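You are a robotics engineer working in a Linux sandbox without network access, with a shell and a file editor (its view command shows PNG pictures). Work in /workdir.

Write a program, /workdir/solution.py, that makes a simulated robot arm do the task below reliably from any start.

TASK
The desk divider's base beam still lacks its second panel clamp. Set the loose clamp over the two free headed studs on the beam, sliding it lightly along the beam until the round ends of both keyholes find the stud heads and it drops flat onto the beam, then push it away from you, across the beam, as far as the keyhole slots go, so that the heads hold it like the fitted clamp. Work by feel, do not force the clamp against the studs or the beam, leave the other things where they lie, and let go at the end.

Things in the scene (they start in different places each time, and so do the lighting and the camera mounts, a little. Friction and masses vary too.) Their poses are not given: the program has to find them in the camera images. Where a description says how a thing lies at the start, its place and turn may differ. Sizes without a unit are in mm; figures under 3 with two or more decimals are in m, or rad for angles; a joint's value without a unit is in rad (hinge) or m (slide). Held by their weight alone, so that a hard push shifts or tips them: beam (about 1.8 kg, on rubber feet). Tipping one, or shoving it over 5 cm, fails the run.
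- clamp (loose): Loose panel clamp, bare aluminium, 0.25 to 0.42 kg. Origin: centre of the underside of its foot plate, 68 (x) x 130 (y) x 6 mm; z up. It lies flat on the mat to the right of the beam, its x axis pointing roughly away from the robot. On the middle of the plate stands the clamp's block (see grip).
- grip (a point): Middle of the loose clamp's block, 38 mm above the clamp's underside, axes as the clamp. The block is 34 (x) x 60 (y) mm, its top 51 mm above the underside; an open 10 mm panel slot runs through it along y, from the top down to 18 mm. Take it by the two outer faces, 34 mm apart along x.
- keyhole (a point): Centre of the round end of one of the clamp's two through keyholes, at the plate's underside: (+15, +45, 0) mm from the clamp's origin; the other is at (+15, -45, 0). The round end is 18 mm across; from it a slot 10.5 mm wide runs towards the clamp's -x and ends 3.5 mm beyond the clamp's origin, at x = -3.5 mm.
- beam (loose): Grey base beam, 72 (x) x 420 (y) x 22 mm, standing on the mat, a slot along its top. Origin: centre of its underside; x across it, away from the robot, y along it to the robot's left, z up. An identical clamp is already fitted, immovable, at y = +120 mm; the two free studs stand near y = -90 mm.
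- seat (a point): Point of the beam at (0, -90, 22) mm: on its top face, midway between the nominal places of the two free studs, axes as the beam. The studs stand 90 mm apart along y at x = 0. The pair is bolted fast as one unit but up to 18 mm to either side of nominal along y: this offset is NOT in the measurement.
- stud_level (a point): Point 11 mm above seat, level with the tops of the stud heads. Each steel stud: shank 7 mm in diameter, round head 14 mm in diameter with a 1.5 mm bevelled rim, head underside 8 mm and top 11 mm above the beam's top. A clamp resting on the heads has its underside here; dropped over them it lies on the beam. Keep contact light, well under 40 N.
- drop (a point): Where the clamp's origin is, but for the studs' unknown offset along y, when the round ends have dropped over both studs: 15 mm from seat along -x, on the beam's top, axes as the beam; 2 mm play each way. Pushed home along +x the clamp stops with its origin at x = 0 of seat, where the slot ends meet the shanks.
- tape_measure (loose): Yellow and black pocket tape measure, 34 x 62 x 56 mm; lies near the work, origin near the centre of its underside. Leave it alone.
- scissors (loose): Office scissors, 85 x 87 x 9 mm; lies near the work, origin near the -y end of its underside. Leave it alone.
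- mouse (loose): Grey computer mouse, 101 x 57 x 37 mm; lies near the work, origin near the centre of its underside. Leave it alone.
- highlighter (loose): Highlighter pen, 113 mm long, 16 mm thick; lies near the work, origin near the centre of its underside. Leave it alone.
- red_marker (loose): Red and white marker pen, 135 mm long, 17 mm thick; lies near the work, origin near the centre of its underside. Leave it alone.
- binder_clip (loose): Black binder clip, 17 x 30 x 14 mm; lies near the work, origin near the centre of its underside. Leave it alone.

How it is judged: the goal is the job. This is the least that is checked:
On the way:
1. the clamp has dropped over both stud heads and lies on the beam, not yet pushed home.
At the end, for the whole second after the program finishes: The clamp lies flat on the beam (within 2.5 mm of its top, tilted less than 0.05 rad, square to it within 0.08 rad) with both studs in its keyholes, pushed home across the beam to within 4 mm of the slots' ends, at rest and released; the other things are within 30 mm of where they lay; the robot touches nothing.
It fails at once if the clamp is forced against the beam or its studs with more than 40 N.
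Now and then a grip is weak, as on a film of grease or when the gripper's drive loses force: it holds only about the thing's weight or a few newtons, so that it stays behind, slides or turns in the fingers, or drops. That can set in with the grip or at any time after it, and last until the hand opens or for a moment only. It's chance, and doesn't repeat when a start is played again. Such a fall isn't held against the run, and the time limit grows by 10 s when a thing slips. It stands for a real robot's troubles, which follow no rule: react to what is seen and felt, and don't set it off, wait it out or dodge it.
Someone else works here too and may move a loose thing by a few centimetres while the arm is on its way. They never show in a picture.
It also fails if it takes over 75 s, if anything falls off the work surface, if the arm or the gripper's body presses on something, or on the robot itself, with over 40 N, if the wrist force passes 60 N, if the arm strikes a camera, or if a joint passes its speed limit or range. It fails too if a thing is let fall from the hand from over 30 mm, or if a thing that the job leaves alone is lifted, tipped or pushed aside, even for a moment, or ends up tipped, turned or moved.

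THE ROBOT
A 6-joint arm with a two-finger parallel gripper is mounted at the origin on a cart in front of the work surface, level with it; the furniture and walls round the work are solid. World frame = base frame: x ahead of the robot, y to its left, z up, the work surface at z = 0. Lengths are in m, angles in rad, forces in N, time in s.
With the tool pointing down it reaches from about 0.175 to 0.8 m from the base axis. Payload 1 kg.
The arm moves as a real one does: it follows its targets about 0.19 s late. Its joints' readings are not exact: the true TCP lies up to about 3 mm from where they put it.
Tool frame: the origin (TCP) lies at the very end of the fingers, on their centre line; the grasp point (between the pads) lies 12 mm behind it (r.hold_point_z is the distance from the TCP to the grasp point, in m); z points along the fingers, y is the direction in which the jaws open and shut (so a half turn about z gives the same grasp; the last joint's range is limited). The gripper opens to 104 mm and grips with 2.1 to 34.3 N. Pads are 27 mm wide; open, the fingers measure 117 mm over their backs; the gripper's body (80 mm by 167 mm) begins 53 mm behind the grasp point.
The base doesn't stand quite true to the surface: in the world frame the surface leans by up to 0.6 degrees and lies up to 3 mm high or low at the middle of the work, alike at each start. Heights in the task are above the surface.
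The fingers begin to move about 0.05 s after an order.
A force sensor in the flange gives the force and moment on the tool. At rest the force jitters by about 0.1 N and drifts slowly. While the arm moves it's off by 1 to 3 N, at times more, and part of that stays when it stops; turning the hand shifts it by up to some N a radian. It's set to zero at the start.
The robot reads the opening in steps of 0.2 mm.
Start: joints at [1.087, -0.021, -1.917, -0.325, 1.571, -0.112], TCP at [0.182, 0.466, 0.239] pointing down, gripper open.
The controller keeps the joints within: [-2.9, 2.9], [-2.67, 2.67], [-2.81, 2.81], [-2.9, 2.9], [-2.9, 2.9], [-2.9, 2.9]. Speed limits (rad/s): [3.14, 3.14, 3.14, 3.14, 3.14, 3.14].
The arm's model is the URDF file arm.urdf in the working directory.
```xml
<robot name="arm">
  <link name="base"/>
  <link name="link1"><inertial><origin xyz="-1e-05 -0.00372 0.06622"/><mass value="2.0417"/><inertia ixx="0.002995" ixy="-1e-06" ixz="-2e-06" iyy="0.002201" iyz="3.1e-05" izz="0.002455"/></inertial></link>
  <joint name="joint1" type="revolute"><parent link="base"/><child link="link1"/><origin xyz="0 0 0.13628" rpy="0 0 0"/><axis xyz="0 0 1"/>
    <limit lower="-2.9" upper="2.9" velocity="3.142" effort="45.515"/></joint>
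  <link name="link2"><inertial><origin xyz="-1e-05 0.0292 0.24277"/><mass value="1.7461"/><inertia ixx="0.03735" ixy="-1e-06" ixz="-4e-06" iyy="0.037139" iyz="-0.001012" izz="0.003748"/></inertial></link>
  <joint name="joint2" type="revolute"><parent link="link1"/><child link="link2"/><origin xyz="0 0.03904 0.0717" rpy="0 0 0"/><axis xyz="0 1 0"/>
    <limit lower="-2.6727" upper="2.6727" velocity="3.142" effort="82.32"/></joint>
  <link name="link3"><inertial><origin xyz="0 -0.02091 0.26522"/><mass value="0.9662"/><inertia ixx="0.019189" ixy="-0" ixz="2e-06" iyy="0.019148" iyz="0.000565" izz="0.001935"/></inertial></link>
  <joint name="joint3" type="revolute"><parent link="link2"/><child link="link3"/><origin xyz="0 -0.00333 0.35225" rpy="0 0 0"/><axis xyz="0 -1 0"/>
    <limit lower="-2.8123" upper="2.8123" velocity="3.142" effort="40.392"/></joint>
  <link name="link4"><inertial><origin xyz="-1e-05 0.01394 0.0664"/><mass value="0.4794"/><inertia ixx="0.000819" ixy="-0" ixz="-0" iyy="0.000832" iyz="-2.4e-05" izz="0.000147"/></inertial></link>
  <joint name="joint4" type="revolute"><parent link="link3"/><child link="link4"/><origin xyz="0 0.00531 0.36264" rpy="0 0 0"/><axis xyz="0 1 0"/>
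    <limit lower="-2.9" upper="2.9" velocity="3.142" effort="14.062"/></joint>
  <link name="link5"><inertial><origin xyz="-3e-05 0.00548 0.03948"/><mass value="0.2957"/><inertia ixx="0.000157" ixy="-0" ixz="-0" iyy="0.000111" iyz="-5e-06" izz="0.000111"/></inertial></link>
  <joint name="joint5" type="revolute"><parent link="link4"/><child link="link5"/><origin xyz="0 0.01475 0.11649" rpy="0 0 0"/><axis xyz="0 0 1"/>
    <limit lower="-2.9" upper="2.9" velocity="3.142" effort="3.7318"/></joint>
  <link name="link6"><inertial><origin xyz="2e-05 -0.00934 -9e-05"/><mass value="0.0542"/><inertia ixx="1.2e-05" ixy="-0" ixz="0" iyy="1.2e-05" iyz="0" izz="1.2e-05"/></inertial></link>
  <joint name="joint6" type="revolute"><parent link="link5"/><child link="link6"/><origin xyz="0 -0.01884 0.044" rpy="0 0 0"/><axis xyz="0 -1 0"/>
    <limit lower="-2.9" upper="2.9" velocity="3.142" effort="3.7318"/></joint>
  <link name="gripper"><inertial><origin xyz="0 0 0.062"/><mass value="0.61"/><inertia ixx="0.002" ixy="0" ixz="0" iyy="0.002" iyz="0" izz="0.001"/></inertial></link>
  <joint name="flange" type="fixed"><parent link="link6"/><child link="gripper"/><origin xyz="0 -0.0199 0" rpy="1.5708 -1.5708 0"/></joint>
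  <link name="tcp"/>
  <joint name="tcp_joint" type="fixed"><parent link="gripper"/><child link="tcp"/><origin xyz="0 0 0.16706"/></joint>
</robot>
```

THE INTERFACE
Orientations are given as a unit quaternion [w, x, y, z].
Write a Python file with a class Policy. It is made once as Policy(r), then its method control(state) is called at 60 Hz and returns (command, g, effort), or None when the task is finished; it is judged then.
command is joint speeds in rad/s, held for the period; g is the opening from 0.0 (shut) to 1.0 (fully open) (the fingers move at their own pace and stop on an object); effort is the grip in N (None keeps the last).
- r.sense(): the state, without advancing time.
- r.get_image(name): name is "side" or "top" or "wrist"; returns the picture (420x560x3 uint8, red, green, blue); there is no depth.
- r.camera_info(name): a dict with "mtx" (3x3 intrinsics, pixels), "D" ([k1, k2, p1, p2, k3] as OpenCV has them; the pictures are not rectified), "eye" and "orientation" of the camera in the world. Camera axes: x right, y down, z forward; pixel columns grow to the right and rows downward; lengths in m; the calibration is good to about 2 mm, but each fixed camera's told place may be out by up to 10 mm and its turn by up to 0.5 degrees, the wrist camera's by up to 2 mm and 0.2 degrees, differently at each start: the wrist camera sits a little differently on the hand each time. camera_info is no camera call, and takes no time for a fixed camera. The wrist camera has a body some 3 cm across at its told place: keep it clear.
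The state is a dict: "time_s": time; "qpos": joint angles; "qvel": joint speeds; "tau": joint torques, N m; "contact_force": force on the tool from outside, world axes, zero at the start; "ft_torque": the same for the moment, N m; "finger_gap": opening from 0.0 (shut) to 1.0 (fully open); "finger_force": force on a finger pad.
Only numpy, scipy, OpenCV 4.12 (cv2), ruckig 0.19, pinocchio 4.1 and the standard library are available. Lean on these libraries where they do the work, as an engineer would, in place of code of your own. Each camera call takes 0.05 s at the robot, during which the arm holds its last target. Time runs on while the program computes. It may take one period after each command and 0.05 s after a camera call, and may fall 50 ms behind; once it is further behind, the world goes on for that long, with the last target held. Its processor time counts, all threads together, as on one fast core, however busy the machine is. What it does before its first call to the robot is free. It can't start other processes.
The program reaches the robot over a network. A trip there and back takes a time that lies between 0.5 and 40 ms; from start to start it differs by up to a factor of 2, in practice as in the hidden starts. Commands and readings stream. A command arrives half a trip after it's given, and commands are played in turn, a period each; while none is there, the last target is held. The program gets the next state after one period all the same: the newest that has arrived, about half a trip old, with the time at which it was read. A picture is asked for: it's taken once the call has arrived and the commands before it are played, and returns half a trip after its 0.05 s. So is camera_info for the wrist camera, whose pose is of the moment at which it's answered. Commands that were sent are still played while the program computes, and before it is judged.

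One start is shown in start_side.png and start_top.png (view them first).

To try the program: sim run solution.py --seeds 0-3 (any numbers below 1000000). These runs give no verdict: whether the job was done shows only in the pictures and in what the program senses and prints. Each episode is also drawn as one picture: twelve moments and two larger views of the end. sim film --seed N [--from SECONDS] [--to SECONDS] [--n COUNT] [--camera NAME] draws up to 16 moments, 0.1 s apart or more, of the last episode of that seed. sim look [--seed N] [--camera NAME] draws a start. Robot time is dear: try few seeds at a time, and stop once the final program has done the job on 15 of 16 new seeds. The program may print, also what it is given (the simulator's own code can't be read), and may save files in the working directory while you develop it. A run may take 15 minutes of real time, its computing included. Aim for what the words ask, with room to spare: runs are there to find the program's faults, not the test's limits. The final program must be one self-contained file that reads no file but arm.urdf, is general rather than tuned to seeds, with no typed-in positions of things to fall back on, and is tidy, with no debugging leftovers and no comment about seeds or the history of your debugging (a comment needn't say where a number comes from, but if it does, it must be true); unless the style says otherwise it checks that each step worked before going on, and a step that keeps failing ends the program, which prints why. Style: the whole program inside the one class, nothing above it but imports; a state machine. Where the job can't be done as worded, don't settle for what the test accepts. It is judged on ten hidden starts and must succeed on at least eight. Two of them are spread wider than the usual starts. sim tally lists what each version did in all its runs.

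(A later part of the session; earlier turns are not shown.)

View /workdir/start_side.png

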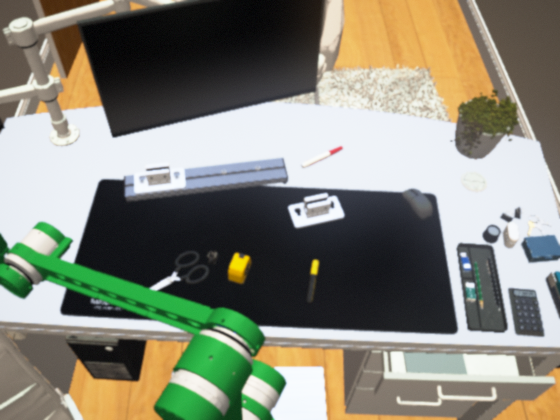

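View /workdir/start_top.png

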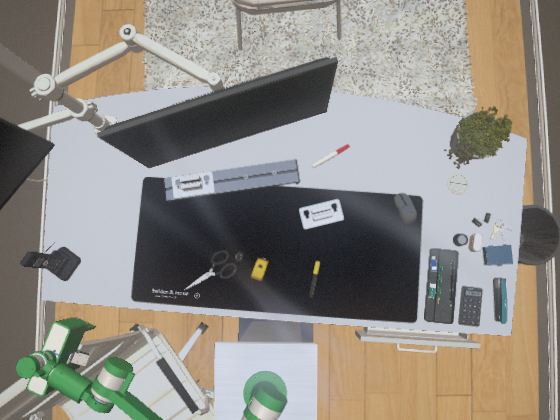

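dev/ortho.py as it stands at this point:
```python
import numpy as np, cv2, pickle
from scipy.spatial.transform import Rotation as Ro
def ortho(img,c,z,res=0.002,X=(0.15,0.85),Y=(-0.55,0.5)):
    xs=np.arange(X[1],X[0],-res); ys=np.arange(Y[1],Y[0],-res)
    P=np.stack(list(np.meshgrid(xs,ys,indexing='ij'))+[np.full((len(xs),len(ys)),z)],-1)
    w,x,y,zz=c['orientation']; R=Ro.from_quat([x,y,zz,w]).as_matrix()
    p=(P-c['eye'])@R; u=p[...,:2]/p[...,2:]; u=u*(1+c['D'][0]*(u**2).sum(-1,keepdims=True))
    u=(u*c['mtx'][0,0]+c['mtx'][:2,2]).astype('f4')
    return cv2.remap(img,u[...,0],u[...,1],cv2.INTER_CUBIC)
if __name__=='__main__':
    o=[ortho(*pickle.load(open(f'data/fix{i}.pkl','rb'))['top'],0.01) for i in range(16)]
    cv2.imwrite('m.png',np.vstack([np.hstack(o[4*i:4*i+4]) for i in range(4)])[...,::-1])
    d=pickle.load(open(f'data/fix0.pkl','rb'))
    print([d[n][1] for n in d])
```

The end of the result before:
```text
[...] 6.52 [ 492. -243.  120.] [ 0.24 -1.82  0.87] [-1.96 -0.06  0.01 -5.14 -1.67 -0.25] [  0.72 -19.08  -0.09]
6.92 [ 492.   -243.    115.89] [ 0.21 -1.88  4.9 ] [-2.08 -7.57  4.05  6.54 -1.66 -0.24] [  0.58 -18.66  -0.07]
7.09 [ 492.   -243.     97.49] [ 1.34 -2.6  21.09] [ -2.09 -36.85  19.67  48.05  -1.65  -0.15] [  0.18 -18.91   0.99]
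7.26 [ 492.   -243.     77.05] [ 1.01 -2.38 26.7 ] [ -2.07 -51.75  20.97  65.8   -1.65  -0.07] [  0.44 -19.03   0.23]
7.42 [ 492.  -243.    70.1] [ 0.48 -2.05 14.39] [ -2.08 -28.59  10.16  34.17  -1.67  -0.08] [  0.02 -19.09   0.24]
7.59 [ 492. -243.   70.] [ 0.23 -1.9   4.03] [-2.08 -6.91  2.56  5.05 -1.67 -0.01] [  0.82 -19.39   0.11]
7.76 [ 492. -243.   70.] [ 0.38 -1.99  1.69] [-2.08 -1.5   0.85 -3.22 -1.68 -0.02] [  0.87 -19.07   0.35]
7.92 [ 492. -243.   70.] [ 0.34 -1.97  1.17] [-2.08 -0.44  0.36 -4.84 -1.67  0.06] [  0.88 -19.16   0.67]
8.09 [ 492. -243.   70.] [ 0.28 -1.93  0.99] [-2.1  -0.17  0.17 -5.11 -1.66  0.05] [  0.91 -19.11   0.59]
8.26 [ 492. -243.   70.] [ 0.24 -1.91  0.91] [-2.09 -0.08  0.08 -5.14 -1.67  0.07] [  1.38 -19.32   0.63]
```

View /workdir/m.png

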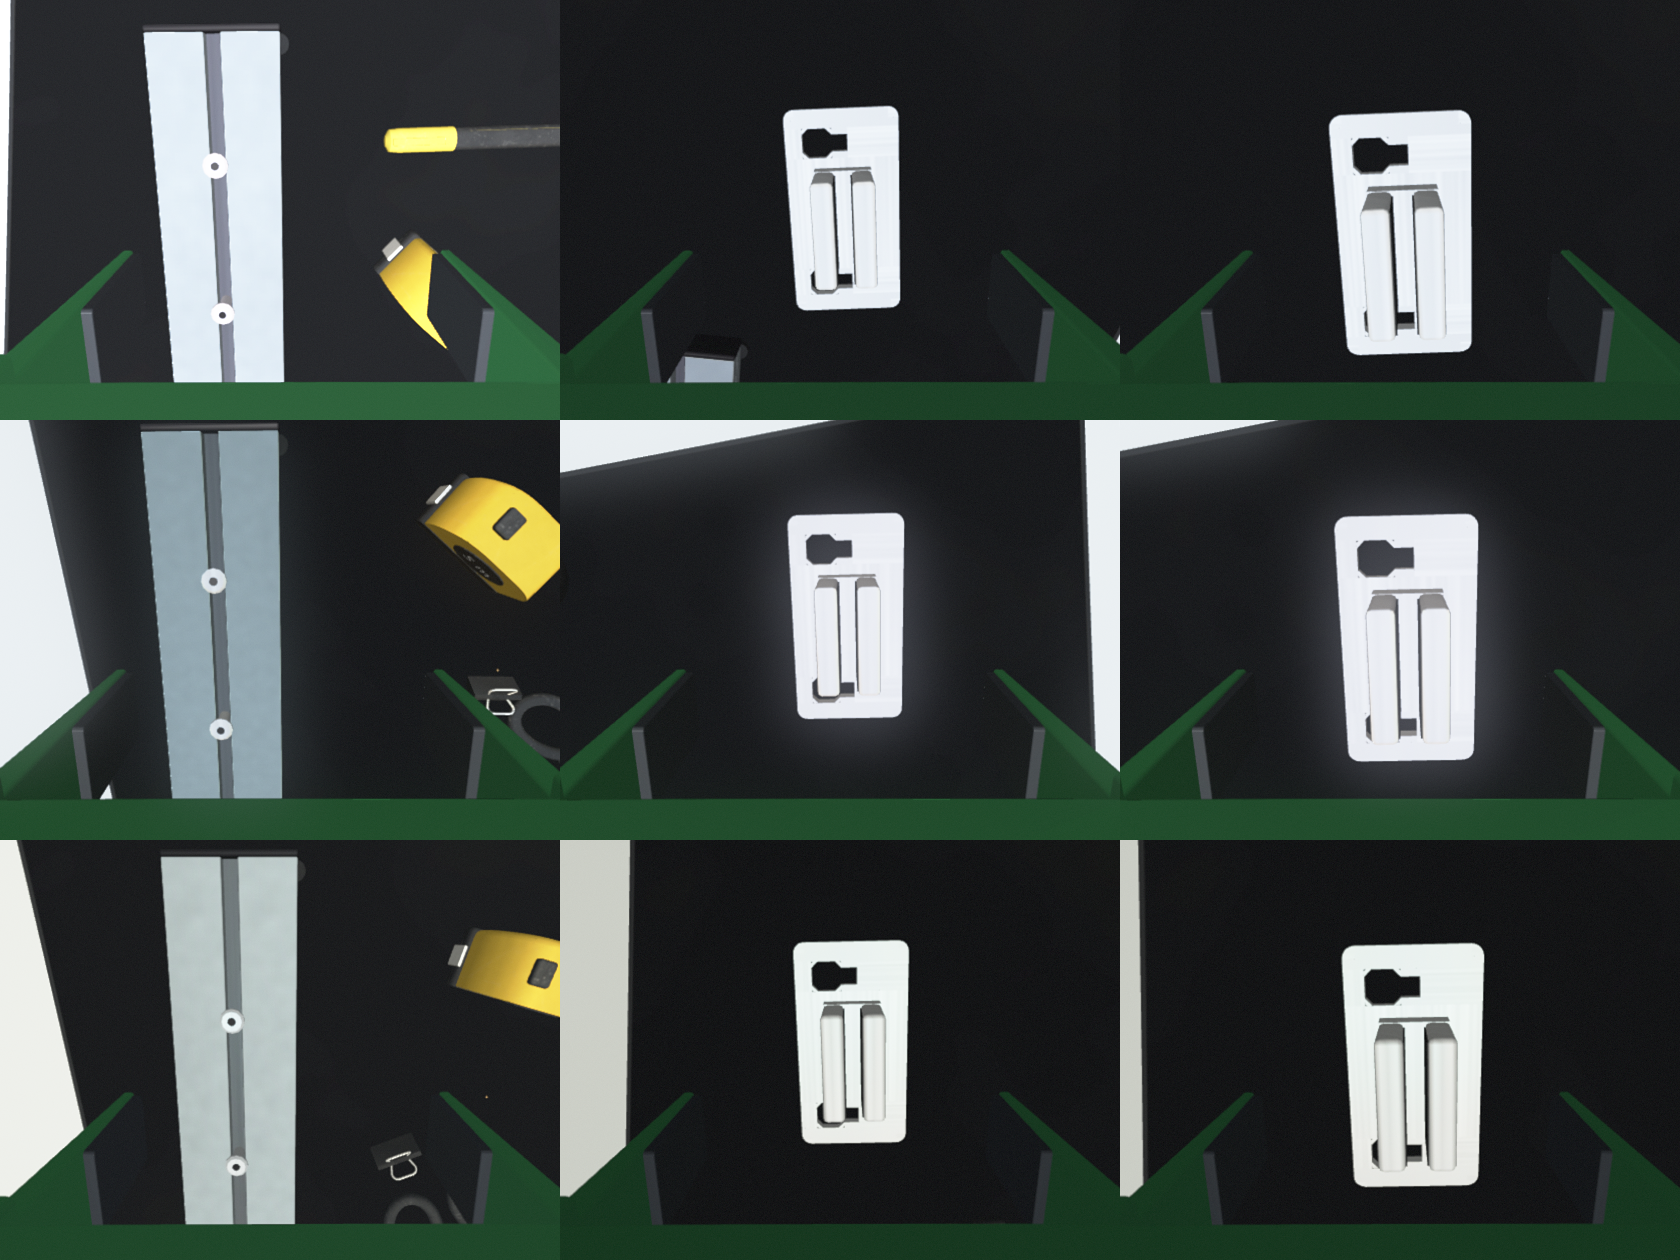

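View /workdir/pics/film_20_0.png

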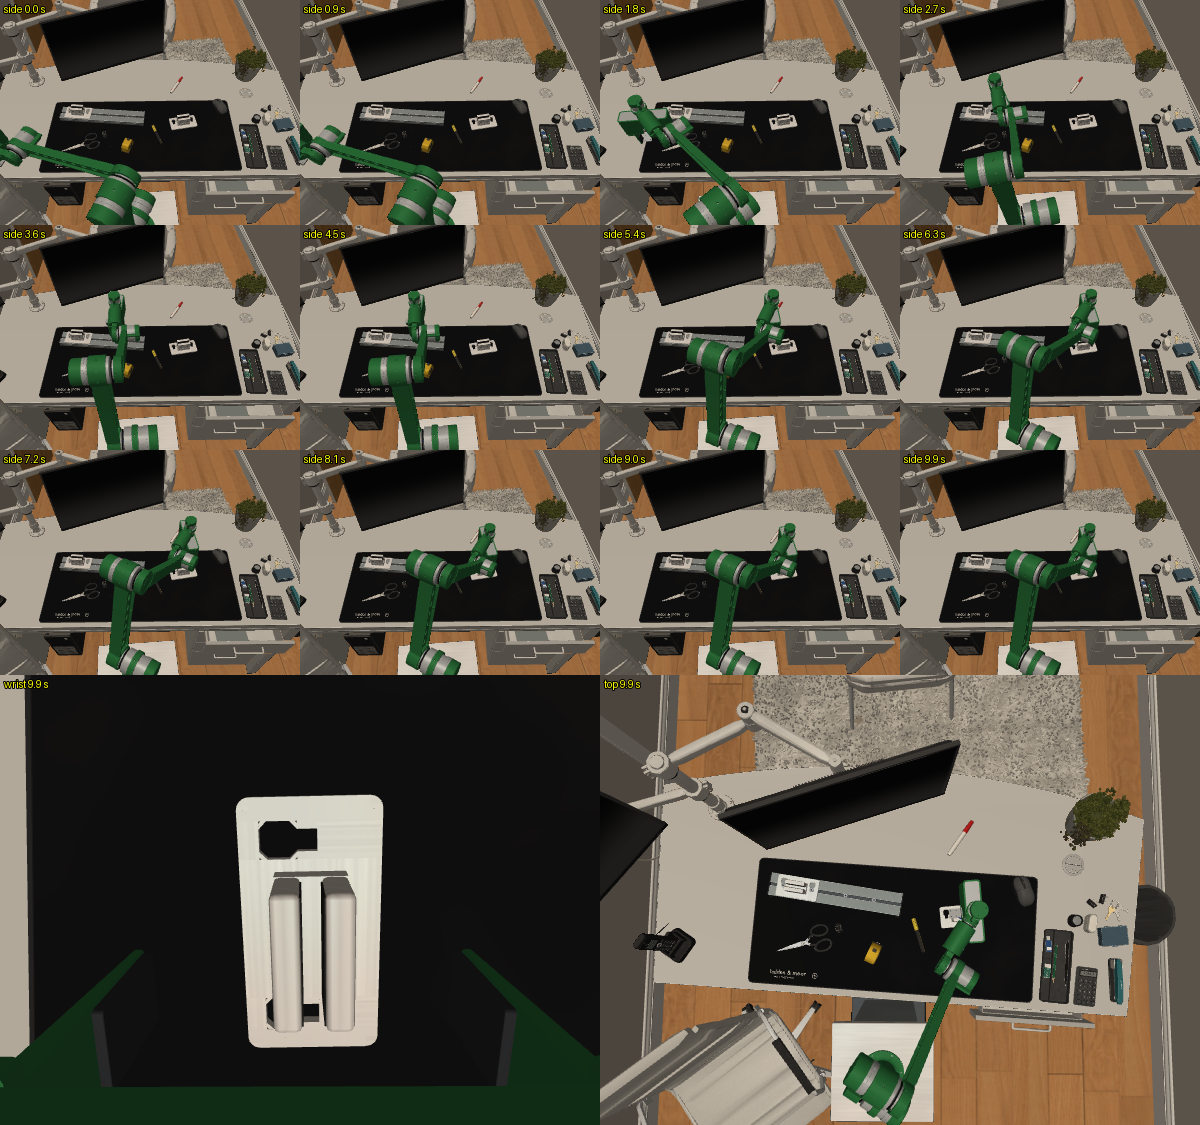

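```bash
cd /workdir; cat > dev/z.py <<'E'
import pickle,cv2,numpy as np,glob
from ortho import ortho
R=[]
for n in sorted(glob.glob('data/ex_*')):
  b,k,ims,log=pickle.load(open(n,'rb'))
  R.append(np.hstack([cv2.resize(ims[0][1][0:380,120:320],None,fx=2,fy=2,interpolation=cv2.INTER_CUBIC)[:690],cv2.resize(ims[2][1][90:366,195:375],None,fx=2.5,fy=2.5,interpolation=cv2.INTER_CUBIC)]))
cv2.imwrite('m.png',np.hstack(R[::2])[...,::-1])
E
python3 dev/z.py
```

View /workdir/m.png

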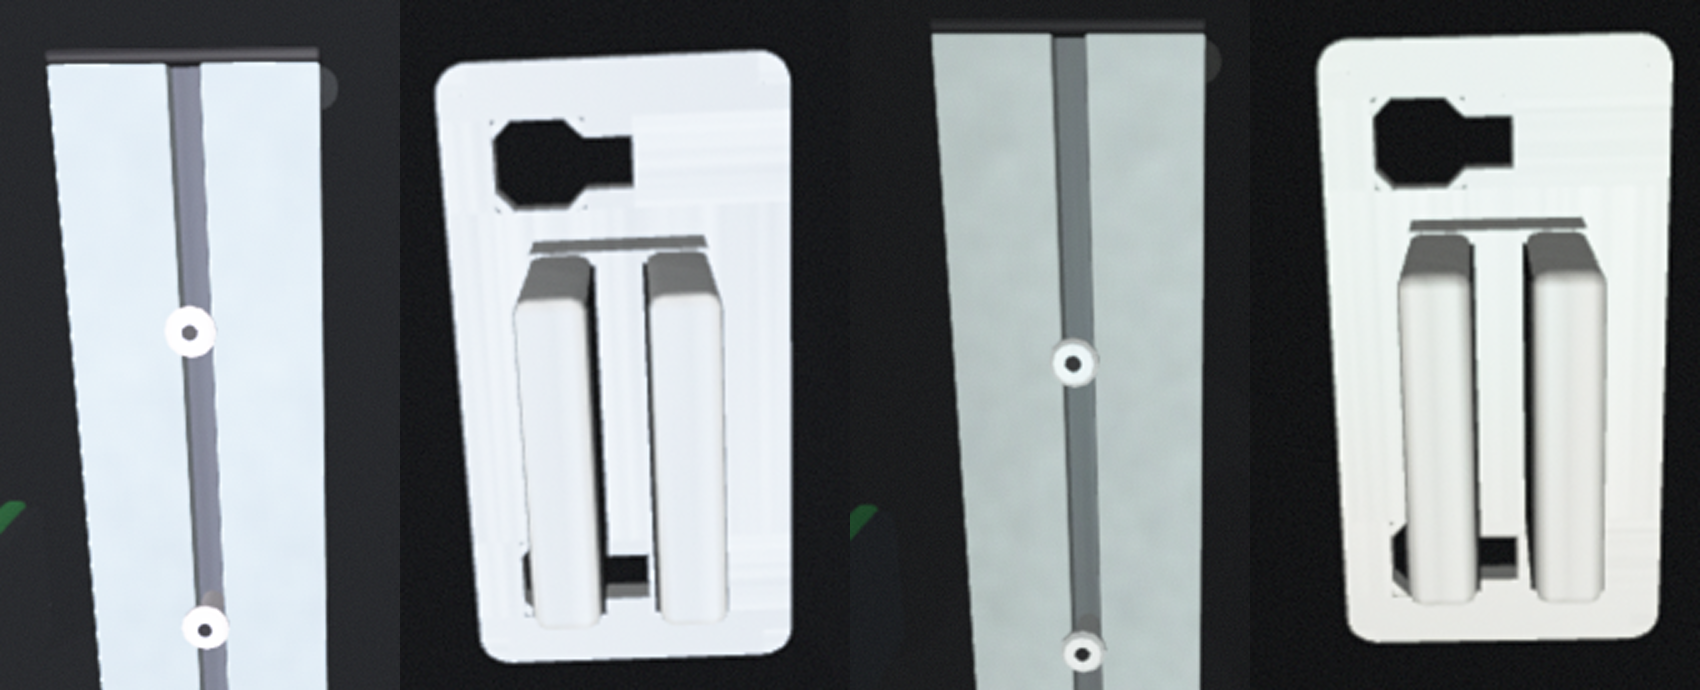

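```bash
cd /workdir; mkdir -p looks; time (for s in $(seq 16 63); do p=$(sim look --seed $s --camera top | sed 's/picture: //'); cp $p looks/$s.png; done); python3 -c "
import cv2,numpy as np
im=[cv2.putText(cv2.imread(f'looks/{i}.png')[120:330,110:450].copy(),str(i),(5,200),0,.6,(0,0,255),2) for i in range(16,64)]
cv2.imwrite('m.png',np.vstack([np.hstack(im[6*i:6*i+6]) for i in range(8)]))"
```

View /workdir/m.png

```text

real	2m24.075s
user	0m1.761s
sys	0m0.466s
```

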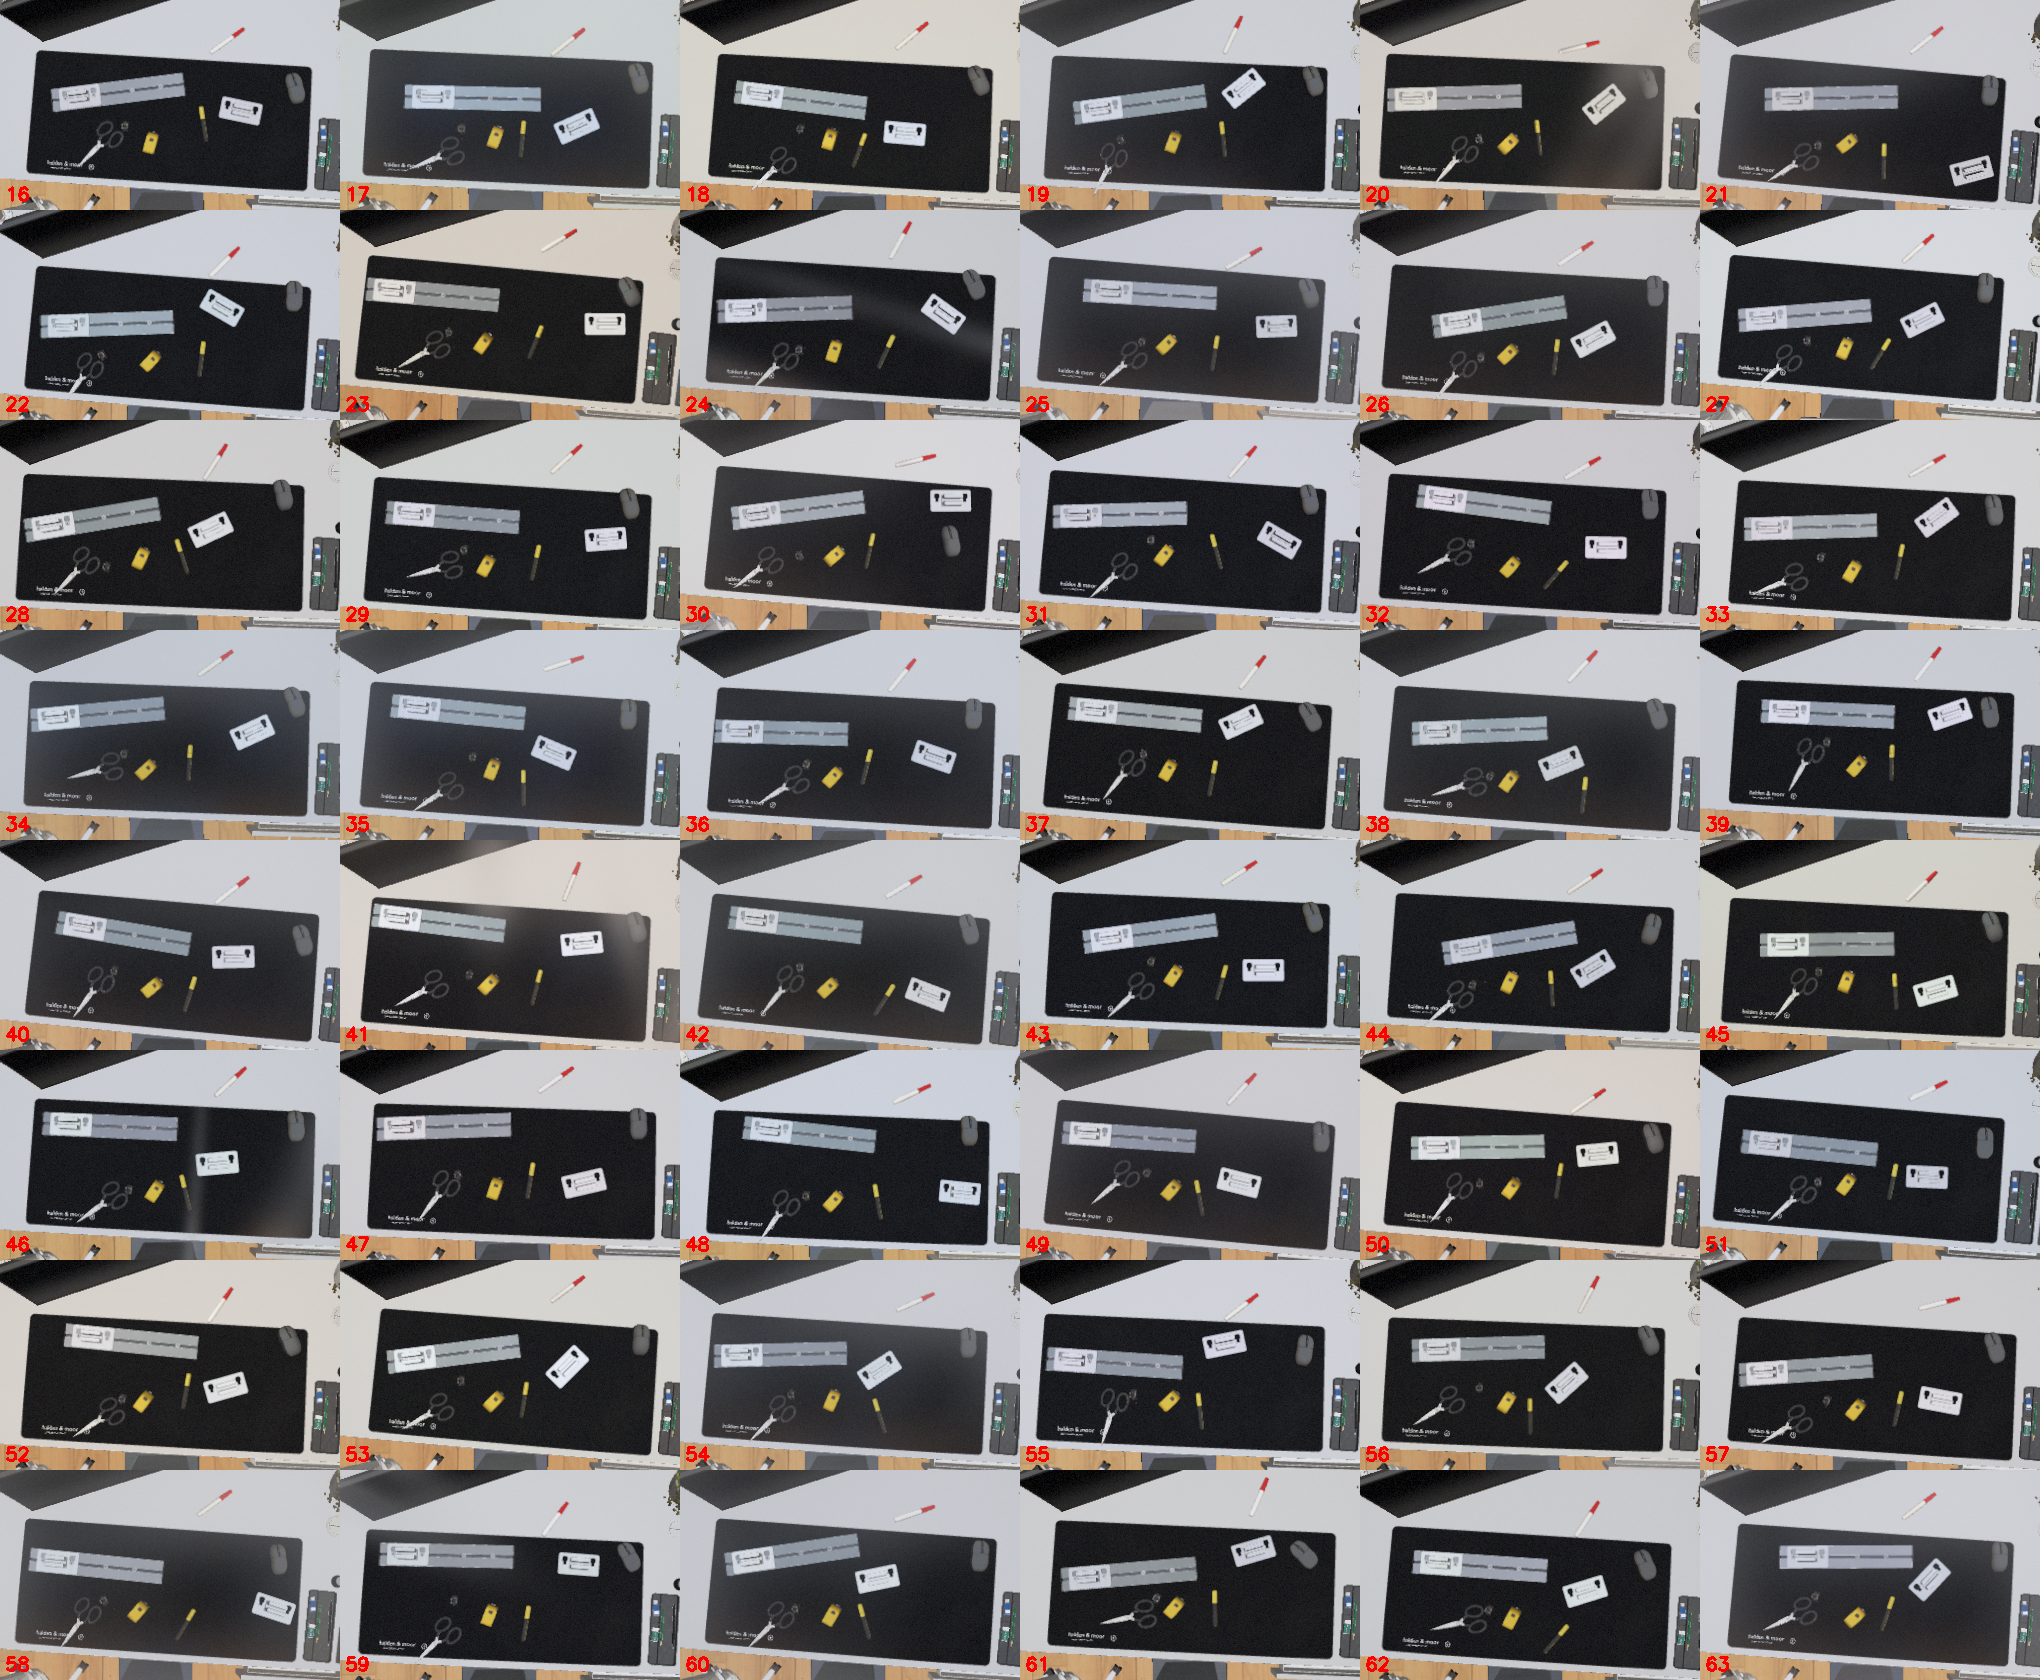

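```bash
cd /workdir; cat > solution.py <<'E'
from collections import Counter, deque
from types import SimpleNamespace

import cv2
import numpy as np
import pinocchio as pin
from ruckig import InputParameter, Ruckig, Trajectory
from scipy.optimize import least_squares


class Policy:
    DT = 1 / 60
    JAW_SPAN = 0.104
    BEAM_TOP = 0.022
    SEAT_Y = -0.090
    STUD_Y = 0.045
    HEAD_TOP = 0.011
    PLANAR, LEVEL, FULL = [0, 1, 5], [0, 1, 2, 5], [0, 1, 2, 3, 4, 5]

    def __init__(self, r):
        self.r = r
        self.build_models()

    # ------------------------------------------------------------------ geometry

    @staticmethod
    def frame(x=0.0, y=0.0, z=0.0, yaw=0.0):
        return pin.SE3(pin.rpy.rpyToMatrix(0.0, 0.0, yaw), np.array([x, y, z], float))

    @staticmethod
    def yaw(pose):
        return np.arctan2(-pose.rotation[0, 1], pose.rotation[1, 1])

    @staticmethod
    def tilt(pose):
        return np.arccos(min(pose.rotation[2, 2], 1.0))

    @staticmethod
    def box(xs, ys, zs):
        return np.array([(x, y, z) for x in xs for y in ys for z in zs], float)

    @staticmethod
    def edges(z, *lines, step=2.0, polar=True):
        """Sample polylines (mm) into rows of point, tangent and 'is brighter on its left'."""
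        rows = []
        for line in lines:
            corners = np.array([(x, y, z) for x, y in line], float)
            for a, b in zip(corners, corners[1:]):
                length = np.linalg.norm(b - a)
                count = max(1, round(length / step))
                rows += [[*(a + (b - a) * (i + 0.5) / count) / 1000, *(b - a) / length, polar]
                         for i in range(count)]
        return np.array(rows)

    def build_models(self):
        """The edges that the cameras see of the clamp and of the beam."""
        plate = self.edges(6, [(34, -58), (34, 58)], [(-34, 58), (-34, -58)],
                           [(-28, -65), (28, -65)], [(28, 65), (-28, 65)], step=3)
        keyhole = self.edges(6, [(7.5, -50.25), (-3.5, -50.25), (-3.5, -39.75), (7.5, -39.75)],
                             [(11.3, -36), (18.7, -36), (24, -41.3), (24, -48.7), (18.7, -54),
                              (11.3, -54)])
        block_foot = self.edges(6, [(15, -30), (-15, -30)])
        block_top = self.edges(50, [(-15, -28.5), (-7, -28.5)], [(7, -28.5), (15, -28.5)], step=1.5)
        block_slot = self.edges(50, [(5.3, 24), (5.3, -24)], [(-5.3, -24), (-5.3, 24)], step=4)
        self.plate_edges = plate
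        self.clamp_edges = np.vstack([plate, keyhole, block_foot, block_top, block_slot])
        self.clamp_solids = [self.box((-.034, .034), (-.065, .065), (0, .006)),
                             self.box((-.017, .017), (-.030, .030), (.006, .051))]

        # The whole beam, in the frame of its nominal seat.
        self.beam_edges = np.vstack([
            self.edges(0, [(-36, -118), (36, -118), (36, 298), (-36, 298), (-36, -118)], step=4),
            self.edges(0, [(4.5, 140), (4.5, -118)], [(-4.5, -118), (-4.5, 140)], step=6),
            self.edges(6, [(-34, 145), (34, 145)], [(34, 275), (-34, 275)])])

        # The beam round the free studs, in the frame midway between them on its top face.
        self.rail_edges = np.vstack([
            self.edges(0, [(36, -95), (36, 110)], [(-36, 110), (-36, -95)], step=3, polar=False),
            *[self.edges(0, [(4.5, b), (4.5, a)], [(-4.5, a), (-4.5, b)], step=3)
              for a, b in ((-95, -56), (-34, 28), (58, 110))]])
        turn = np.linspace(0, -2 * np.pi, 17)
        self.socket_edges = np.vstack([
            self.edges(11, list(zip(2.3 * np.cos(turn), y + 2.3 * np.sin(turn)))) for y in (-45, 45)])

    # ------------------------------------------------------------------ vision

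    def make_view(self, image, info, pose):
        grey = image.astype(np.float32).mean(axis=2)
        return SimpleNamespace(grey=grey, clear=np.ones(grey.shape, np.uint8), pose=pose,
                               mtx=np.array(info["mtx"]), dist=np.array(info["D"]))

    @staticmethod
    def camera_pose(info):
        return pin.SE3(pin.Quaternion(*map(float, info["orientation"])).normalized().matrix(),
                       np.array(info["eye"], float))

    @staticmethod
    def project(view, pose, points):
        rel = view.pose.actInv(pose)
        return cv2.projectPoints(np.ascontiguousarray(points), pin.log3(rel.rotation),
                                 rel.translation.copy(), view.mtx, view.dist)[0][:, 0]

    def project_edges(self, view, pose, model):
        """Pixels of the model's edge points, and unit normals towards their brighter side."""
        pixels = self.project(view, pose, model[:, :3])
        along = self.project(view, pose, model[:, :3] + 1e-4 * model[:, 3:6]) - pixels
        along /= np.linalg.norm(along, axis=1, keepdims=True)
        return pixels, np.column_stack([along[:, 1], -along[:, 0]])

    @staticmethod
    def unproject(view, pixel, z):
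        ray = cv2.undistortPoints(np.array([[pixel]], float), view.mtx, view.dist)[0, 0]
        ray = view.pose.rotation @ np.append(ray, 1.0)
        return view.pose.translation + ray * (z - view.pose.translation[2]) / ray[2]

    @staticmethod
    def sample(image, pixels):
        return cv2.remap(image, pixels.astype(np.float32), None, cv2.INTER_LINEAR)

    def hide(self, view, pose, solids, margin=3):
        """Mark the pixels that the convex solids cover as not to be used."""
        for solid in solids:
            hull = cv2.convexHull(self.project(view, pose, solid).round().astype(np.int32))
            cv2.fillConvexPoly(view.clear, hull, 0)
            cv2.polylines(view.clear, [hull], True, 0, 2 * margin)

    def match(self, view, model, guesses, reach, shrink=1):
        """Slide each guess over the picture by up to `reach`; (score, pose) pairs, best first."""
        grey = cv2.GaussianBlur(view.grey, (0, 0), 0.9 * shrink)[::shrink, ::shrink]
        slope = (cv2.Sobel(grey, cv2.CV_32F, 1, 0) + 1j * cv2.Sobel(grey, cv2.CV_32F, 0, 1)) / 8
        strength = np.abs(slope) + 1e-6
        weight = view.clear[::shrink, ::shrink] * strength ** 2 / (strength ** 2 + 16)
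        field = self.direction_channels(slope / strength) * weight[..., None].astype(np.float32)
        pad = max(grey.shape)
        field = cv2.copyMakeBorder(field, pad, pad, pad, pad, cv2.BORDER_CONSTANT)
        found = []
        for guess in guesses:
            pixels, normals = self.project_edges(view, guess, model)
            cells = (pixels / shrink).round().astype(int) + pad
            low, high = cells.min(axis=0), cells.max(axis=0) + 1
            depth = view.pose.actInv(guess).translation[2]
            span = int(reach * view.mtx[0, 0] / depth / shrink)
            if low.min() < span or np.any(high + span > field.shape[1::-1]):
                continue
            votes = self.direction_channels(normals[:, 0] + 1j * normals[:, 1])
            votes *= np.where(model[:, 6:], 0.5, [0, 0, 1, 1]) / len(model)
            template = np.zeros((*(high - low)[::-1], 4), np.float32)
            np.add.at(template, tuple((cells - low).T[::-1]), votes)
            window = field[low[1] - span:high[1] + span, low[0] - span:high[0] + span]
            _, score, _, peak = cv2.minMaxLoc(cv2.matchTemplate(window, template, cv2.TM_CCORR))
            origin = self.project(view, guess, np.zeros((1, 3)))[0] + (np.array(peak) - span) * shrink
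            found.append((score, pin.SE3(guess.rotation,
                                         self.unproject(view, origin, guess.translation[2]))))
        return sorted(found, key=lambda hit: -hit[0])

    @staticmethod
    def direction_channels(unit):
        """A direction and its doubled angle: the second pair ignores which side is brighter."""
        return np.stack([unit.real, unit.imag, (unit ** 2).real, (unit ** 2).imag], -1).astype(np.float32)

    def find_edges(self, view, pose, model, radius):
        """For each model point: whether it is in sight, and the nearby edge along its normal."""
        pixels, normals = self.project_edges(view, pose, model)
        steps = np.arange(-radius - 1, radius + 1.1, 0.5)
        probes = pixels[:, None] + steps[None, :, None] * normals[:, None]
        visible = self.sample(view.clear, probes)[:, [0, len(steps) // 2, -1]].all(axis=1)
        profile = cv2.GaussianBlur(self.sample(view.grey, probes), (7, 1), 1.2)
        slope = profile[:, 2:] - profile[:, :-2]
        slope = np.where(model[:, 6:], np.maximum(slope, 0), np.abs(slope))
        before, here, after = slope[:, :-2], slope[:, 1:-1], slope[:, 2:]
        peaks = (here >= before) & (here > after) & (here > 3)
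        merit = peaks * np.sqrt(here) * np.exp(-(steps[2:-2] / radius) ** 2)
        best = np.arange(len(model)), merit.argmax(axis=1)
        bend = np.maximum(2 * here[best] - before[best] - after[best], 1e-6)
        offset = steps[2:-2][best[1]] + 0.25 * (after[best] - before[best]) / bend
        return SimpleNamespace(visible=visible, found=visible & peaks[best], offset=offset,
                               normals=normals, pixels=pixels + offset[:, None] * normals)

    def fit(self, view, model, pose, free, radii=(8, 5, 3, 2)):
        """Refine the `free` components of a pose; also the share of visible edges it explains."""
        def moved(start, values):
            twist = np.zeros(6)
            twist[free] = values
            return start * pin.exp6(twist)

        def misfit(values, start, points, pixels, normals):
            error = self.project(view, moved(start, values), points) - pixels
            return np.append((error * normals).sum(axis=1), values / scale / 5)

        scale = np.array([0.001, 0.001, 0.001, 0.02, 0.02, 0.02])[free]
        for radius in radii:
            seen = self.find_edges(view, pose, model, radius)
            use = seen.found
            if use.sum() < 20:
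                return pose, 0.0
            best = least_squares(misfit, np.zeros(len(free)), x_scale=scale, loss="cauchy",
                                 f_scale=radius / 4, max_nfev=12,
                                 args=(pose, model[use, :3], seen.pixels[use], seen.normals[use]))
            pose = moved(pose, best.x)
        seen = self.find_edges(view, pose, model, 2)
        return pose, (seen.found & (np.abs(seen.offset) < 1.2)).sum() / max(seen.visible.sum(), 30)

    def stud_contrast(self, view, pose, ys):
        """How much brighter a head's ring is than its socket, at places along the beam's middle."""
        turn = np.linspace(0, 2 * np.pi, 12, endpoint=False)
        circle = np.column_stack([np.cos(turn), np.sin(turn), 0 * turn])
        centres = self.box([0], ys, [self.HEAD_TOP])
        points = centres[:, None] + np.vstack([0.0011 * circle, 0.0040 * circle])
        pixels = self.project(view, pose, points.reshape(-1, 3)).reshape(len(ys), -1, 2)
        grey = self.sample(view.grey, pixels)
        contrast = np.sort(grey[:, 12:], axis=1)[:, :3].mean(axis=1) - grey[:, :12].mean(axis=1)
        return contrast * self.sample(view.clear, pixels).all(axis=1)
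E
cat > dev/vis.py <<'E'
import sys; sys.path.insert(0,'.')
import numpy as np, cv2, pickle, glob, time, pinocchio as pin
from solution import Policy
np.set_printoptions(precision=3,suppress=True,linewidth=200)
P=Policy.__new__(Policy); P.build_models()
def desc(T): return np.r_[T.translation*1e3,pin.rpy.matrixToRpy(T.rotation)]
def draw(img,view,items,z=2):
    o=img.copy(); o[view.clear==0]=(o[view.clear==0]*.6+np.array([0,0,90])).astype('u1')
    o=cv2.resize(o,None,fx=z,fy=z,interpolation=cv2.INTER_CUBIC)
    for T,m in items:
        s=P.find_edges(view,T,m,2); px=P.project(view,T,m[:,:3])
        for p,v,f,of in zip(px,s.visible,s.found,s.offset):
            if v: cv2.circle(o,tuple(int(a) for a in np.round(((p+.5)*z-.5)*8)),10,(0,200,0) if f and abs(of)<1.2 else (255,0,0),-1,shift=3)
    return o
if __name__=='__main__':
  R=[]
  for n in sorted(glob.glob('data/ex_*')):
    b,k,ims,log=pickle.load(open(n,'rb')); row=[]
    for name,img,info,st,top,side in ims:
        v=P.make_view(img,info,P.camera_pose(info)); v.clear[375:]=0; t=time.time()
        if name=='beam':
            g=P.frame(b[1],b[2],.022,b[3])*P.frame(y=-.09)
            s,T=P.match(v,P.rail_edges,[g*P.frame(yaw=a) for a in np.arange(-.1,.11,.02)],.04,2)[0]
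            T=T*P.frame(y=T.actInv(g).translation[1])
            T,q=P.fit(v,P.rail_edges,T,[0,2,5]); print(desc(T),s,q)
            ys=np.arange(-.04,.04,.0004); c=[P.stud_contrast(v,T,ys+d) for d in (-.045,.045)]; i=(c[0]+c[1]).argmax(); print(ys[i],c[0][i],c[1][i], np.sort((c[0]+c[1])[abs(ys-ys[i])>.004])[-1])
            m=np.vstack([P.rail_edges,P.socket_edges]); T=T*P.frame(y=ys[i])
            for fr in (P.FULL,P.LEVEL): U,q=P.fit(v,m,T,fr,(3,2,2)); print(' ',desc(U),q)
        else:
            g=P.frame(k[1],k[2],0,k[3]); m=P.clamp_edges
            s,T=P.match(v,m,[g*P.frame(yaw=a) for a in np.arange(-.2,.21,.05)],.05,2)[0]
            for fr in (P.FULL,P.LEVEL): U,q=P.fit(v,m,T,fr); print(name,desc(U),s,q)
        print('t',time.time()-t)
        row.append(draw(img,v,[(U,m)],3)[60:1140,350:1200 ])
    R.append(np.hstack(row[::2]))
  cv2.imwrite('m.png',np.vstack(R[::2])[...,::-1])
E
python3 dev/vis.py
```

View /workdir/m.png

```text
[503.949  -5.574  23.767   0.     -0.      0.128] 0.9319577217102051 1.0
-2.42861286636753e-16 140.06989 178.84253 -6.4810944
  [503.936  -5.535  23.934   0.002   0.005   0.128] 1.0
  [503.942  -5.459  23.749   0.     -0.      0.128] 1.0
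t 0.12901067733764648
clamp [ 436.388 -232.553    2.912   -0.002   -0.       0.28 ] 0.9458824992179871 0.9504950495049505
clamp [ 436.386 -232.546    2.823    0.      -0.       0.28 ] 0.9458824992179871 0.9504950495049505
t 0.09743428230285645
clamp2 [ 436.263 -232.482    2.385    0.001    0.001    0.28 ] 0.9768534302711487 0.9257425742574258
clamp2 [ 436.271 -232.49     2.433    0.      -0.       0.28 ] 0.9768534302711487 0.9257425742574258
t 0.12753081321716309
[556.414  70.032  22.876   0.      0.     -0.145] 0.9269863367080688 1.0
-0.0020000000000002308 127.211235 152.90141 -12.190048
  [556.095  67.977  23.186   0.003   0.008  -0.145] 1.0
  [556.119  68.029  22.964   0.      0.     -0.145] 1.0
t 0.11339187622070312
clamp [ 375.364 -362.507    1.939    0.019    0.002   -0.218] 0.9427984356880188 0.9752475247524752
clamp [ 375.362 -362.566    2.774    0.       0.      -0.219] 0.9427984356880188 0.9356435643564357
t 0.11705303192138672
clamp2 [ 375.173 -362.593    2.501    0.       0.002   -0.219] 0.9170728325843811 0.9257425742574258
clamp2 [ 375.192 -362.603    2.521    0.       0.      -0.219] 0.9170728325843811 0.9257425742574258
t 0.11101055145263672
[538.398  68.394  22.104   0.      0.     -0.153] 0.898525595664978 0.9587155963302753
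0.009599999999999699 182.98477 185.5504 -12.203331
  [539.84   77.748  22.314   0.001   0.006  -0.153] 1.0
  [539.847  77.787  22.177   0.      0.     -0.153] 1.0
t 0.10402274131774902
clamp [ 486.968 -242.423    1.108    0.012    0.004    0.1  ] 0.9352223873138428 0.9851485148514851
clamp [ 487.024 -242.467    1.644    0.      -0.       0.1  ] 0.9352223873138428 0.9504950495049505
t 0.08431863784790039
clamp2 [ 486.748 -242.424    1.403   -0.003    0.004    0.099] 0.9481515884399414 0.9257425742574258
clamp2 [ 486.78  -242.418    1.266    0.      -0.       0.099] 0.9481515884399414 0.9207920792079208
t 0.12095451354980469
```

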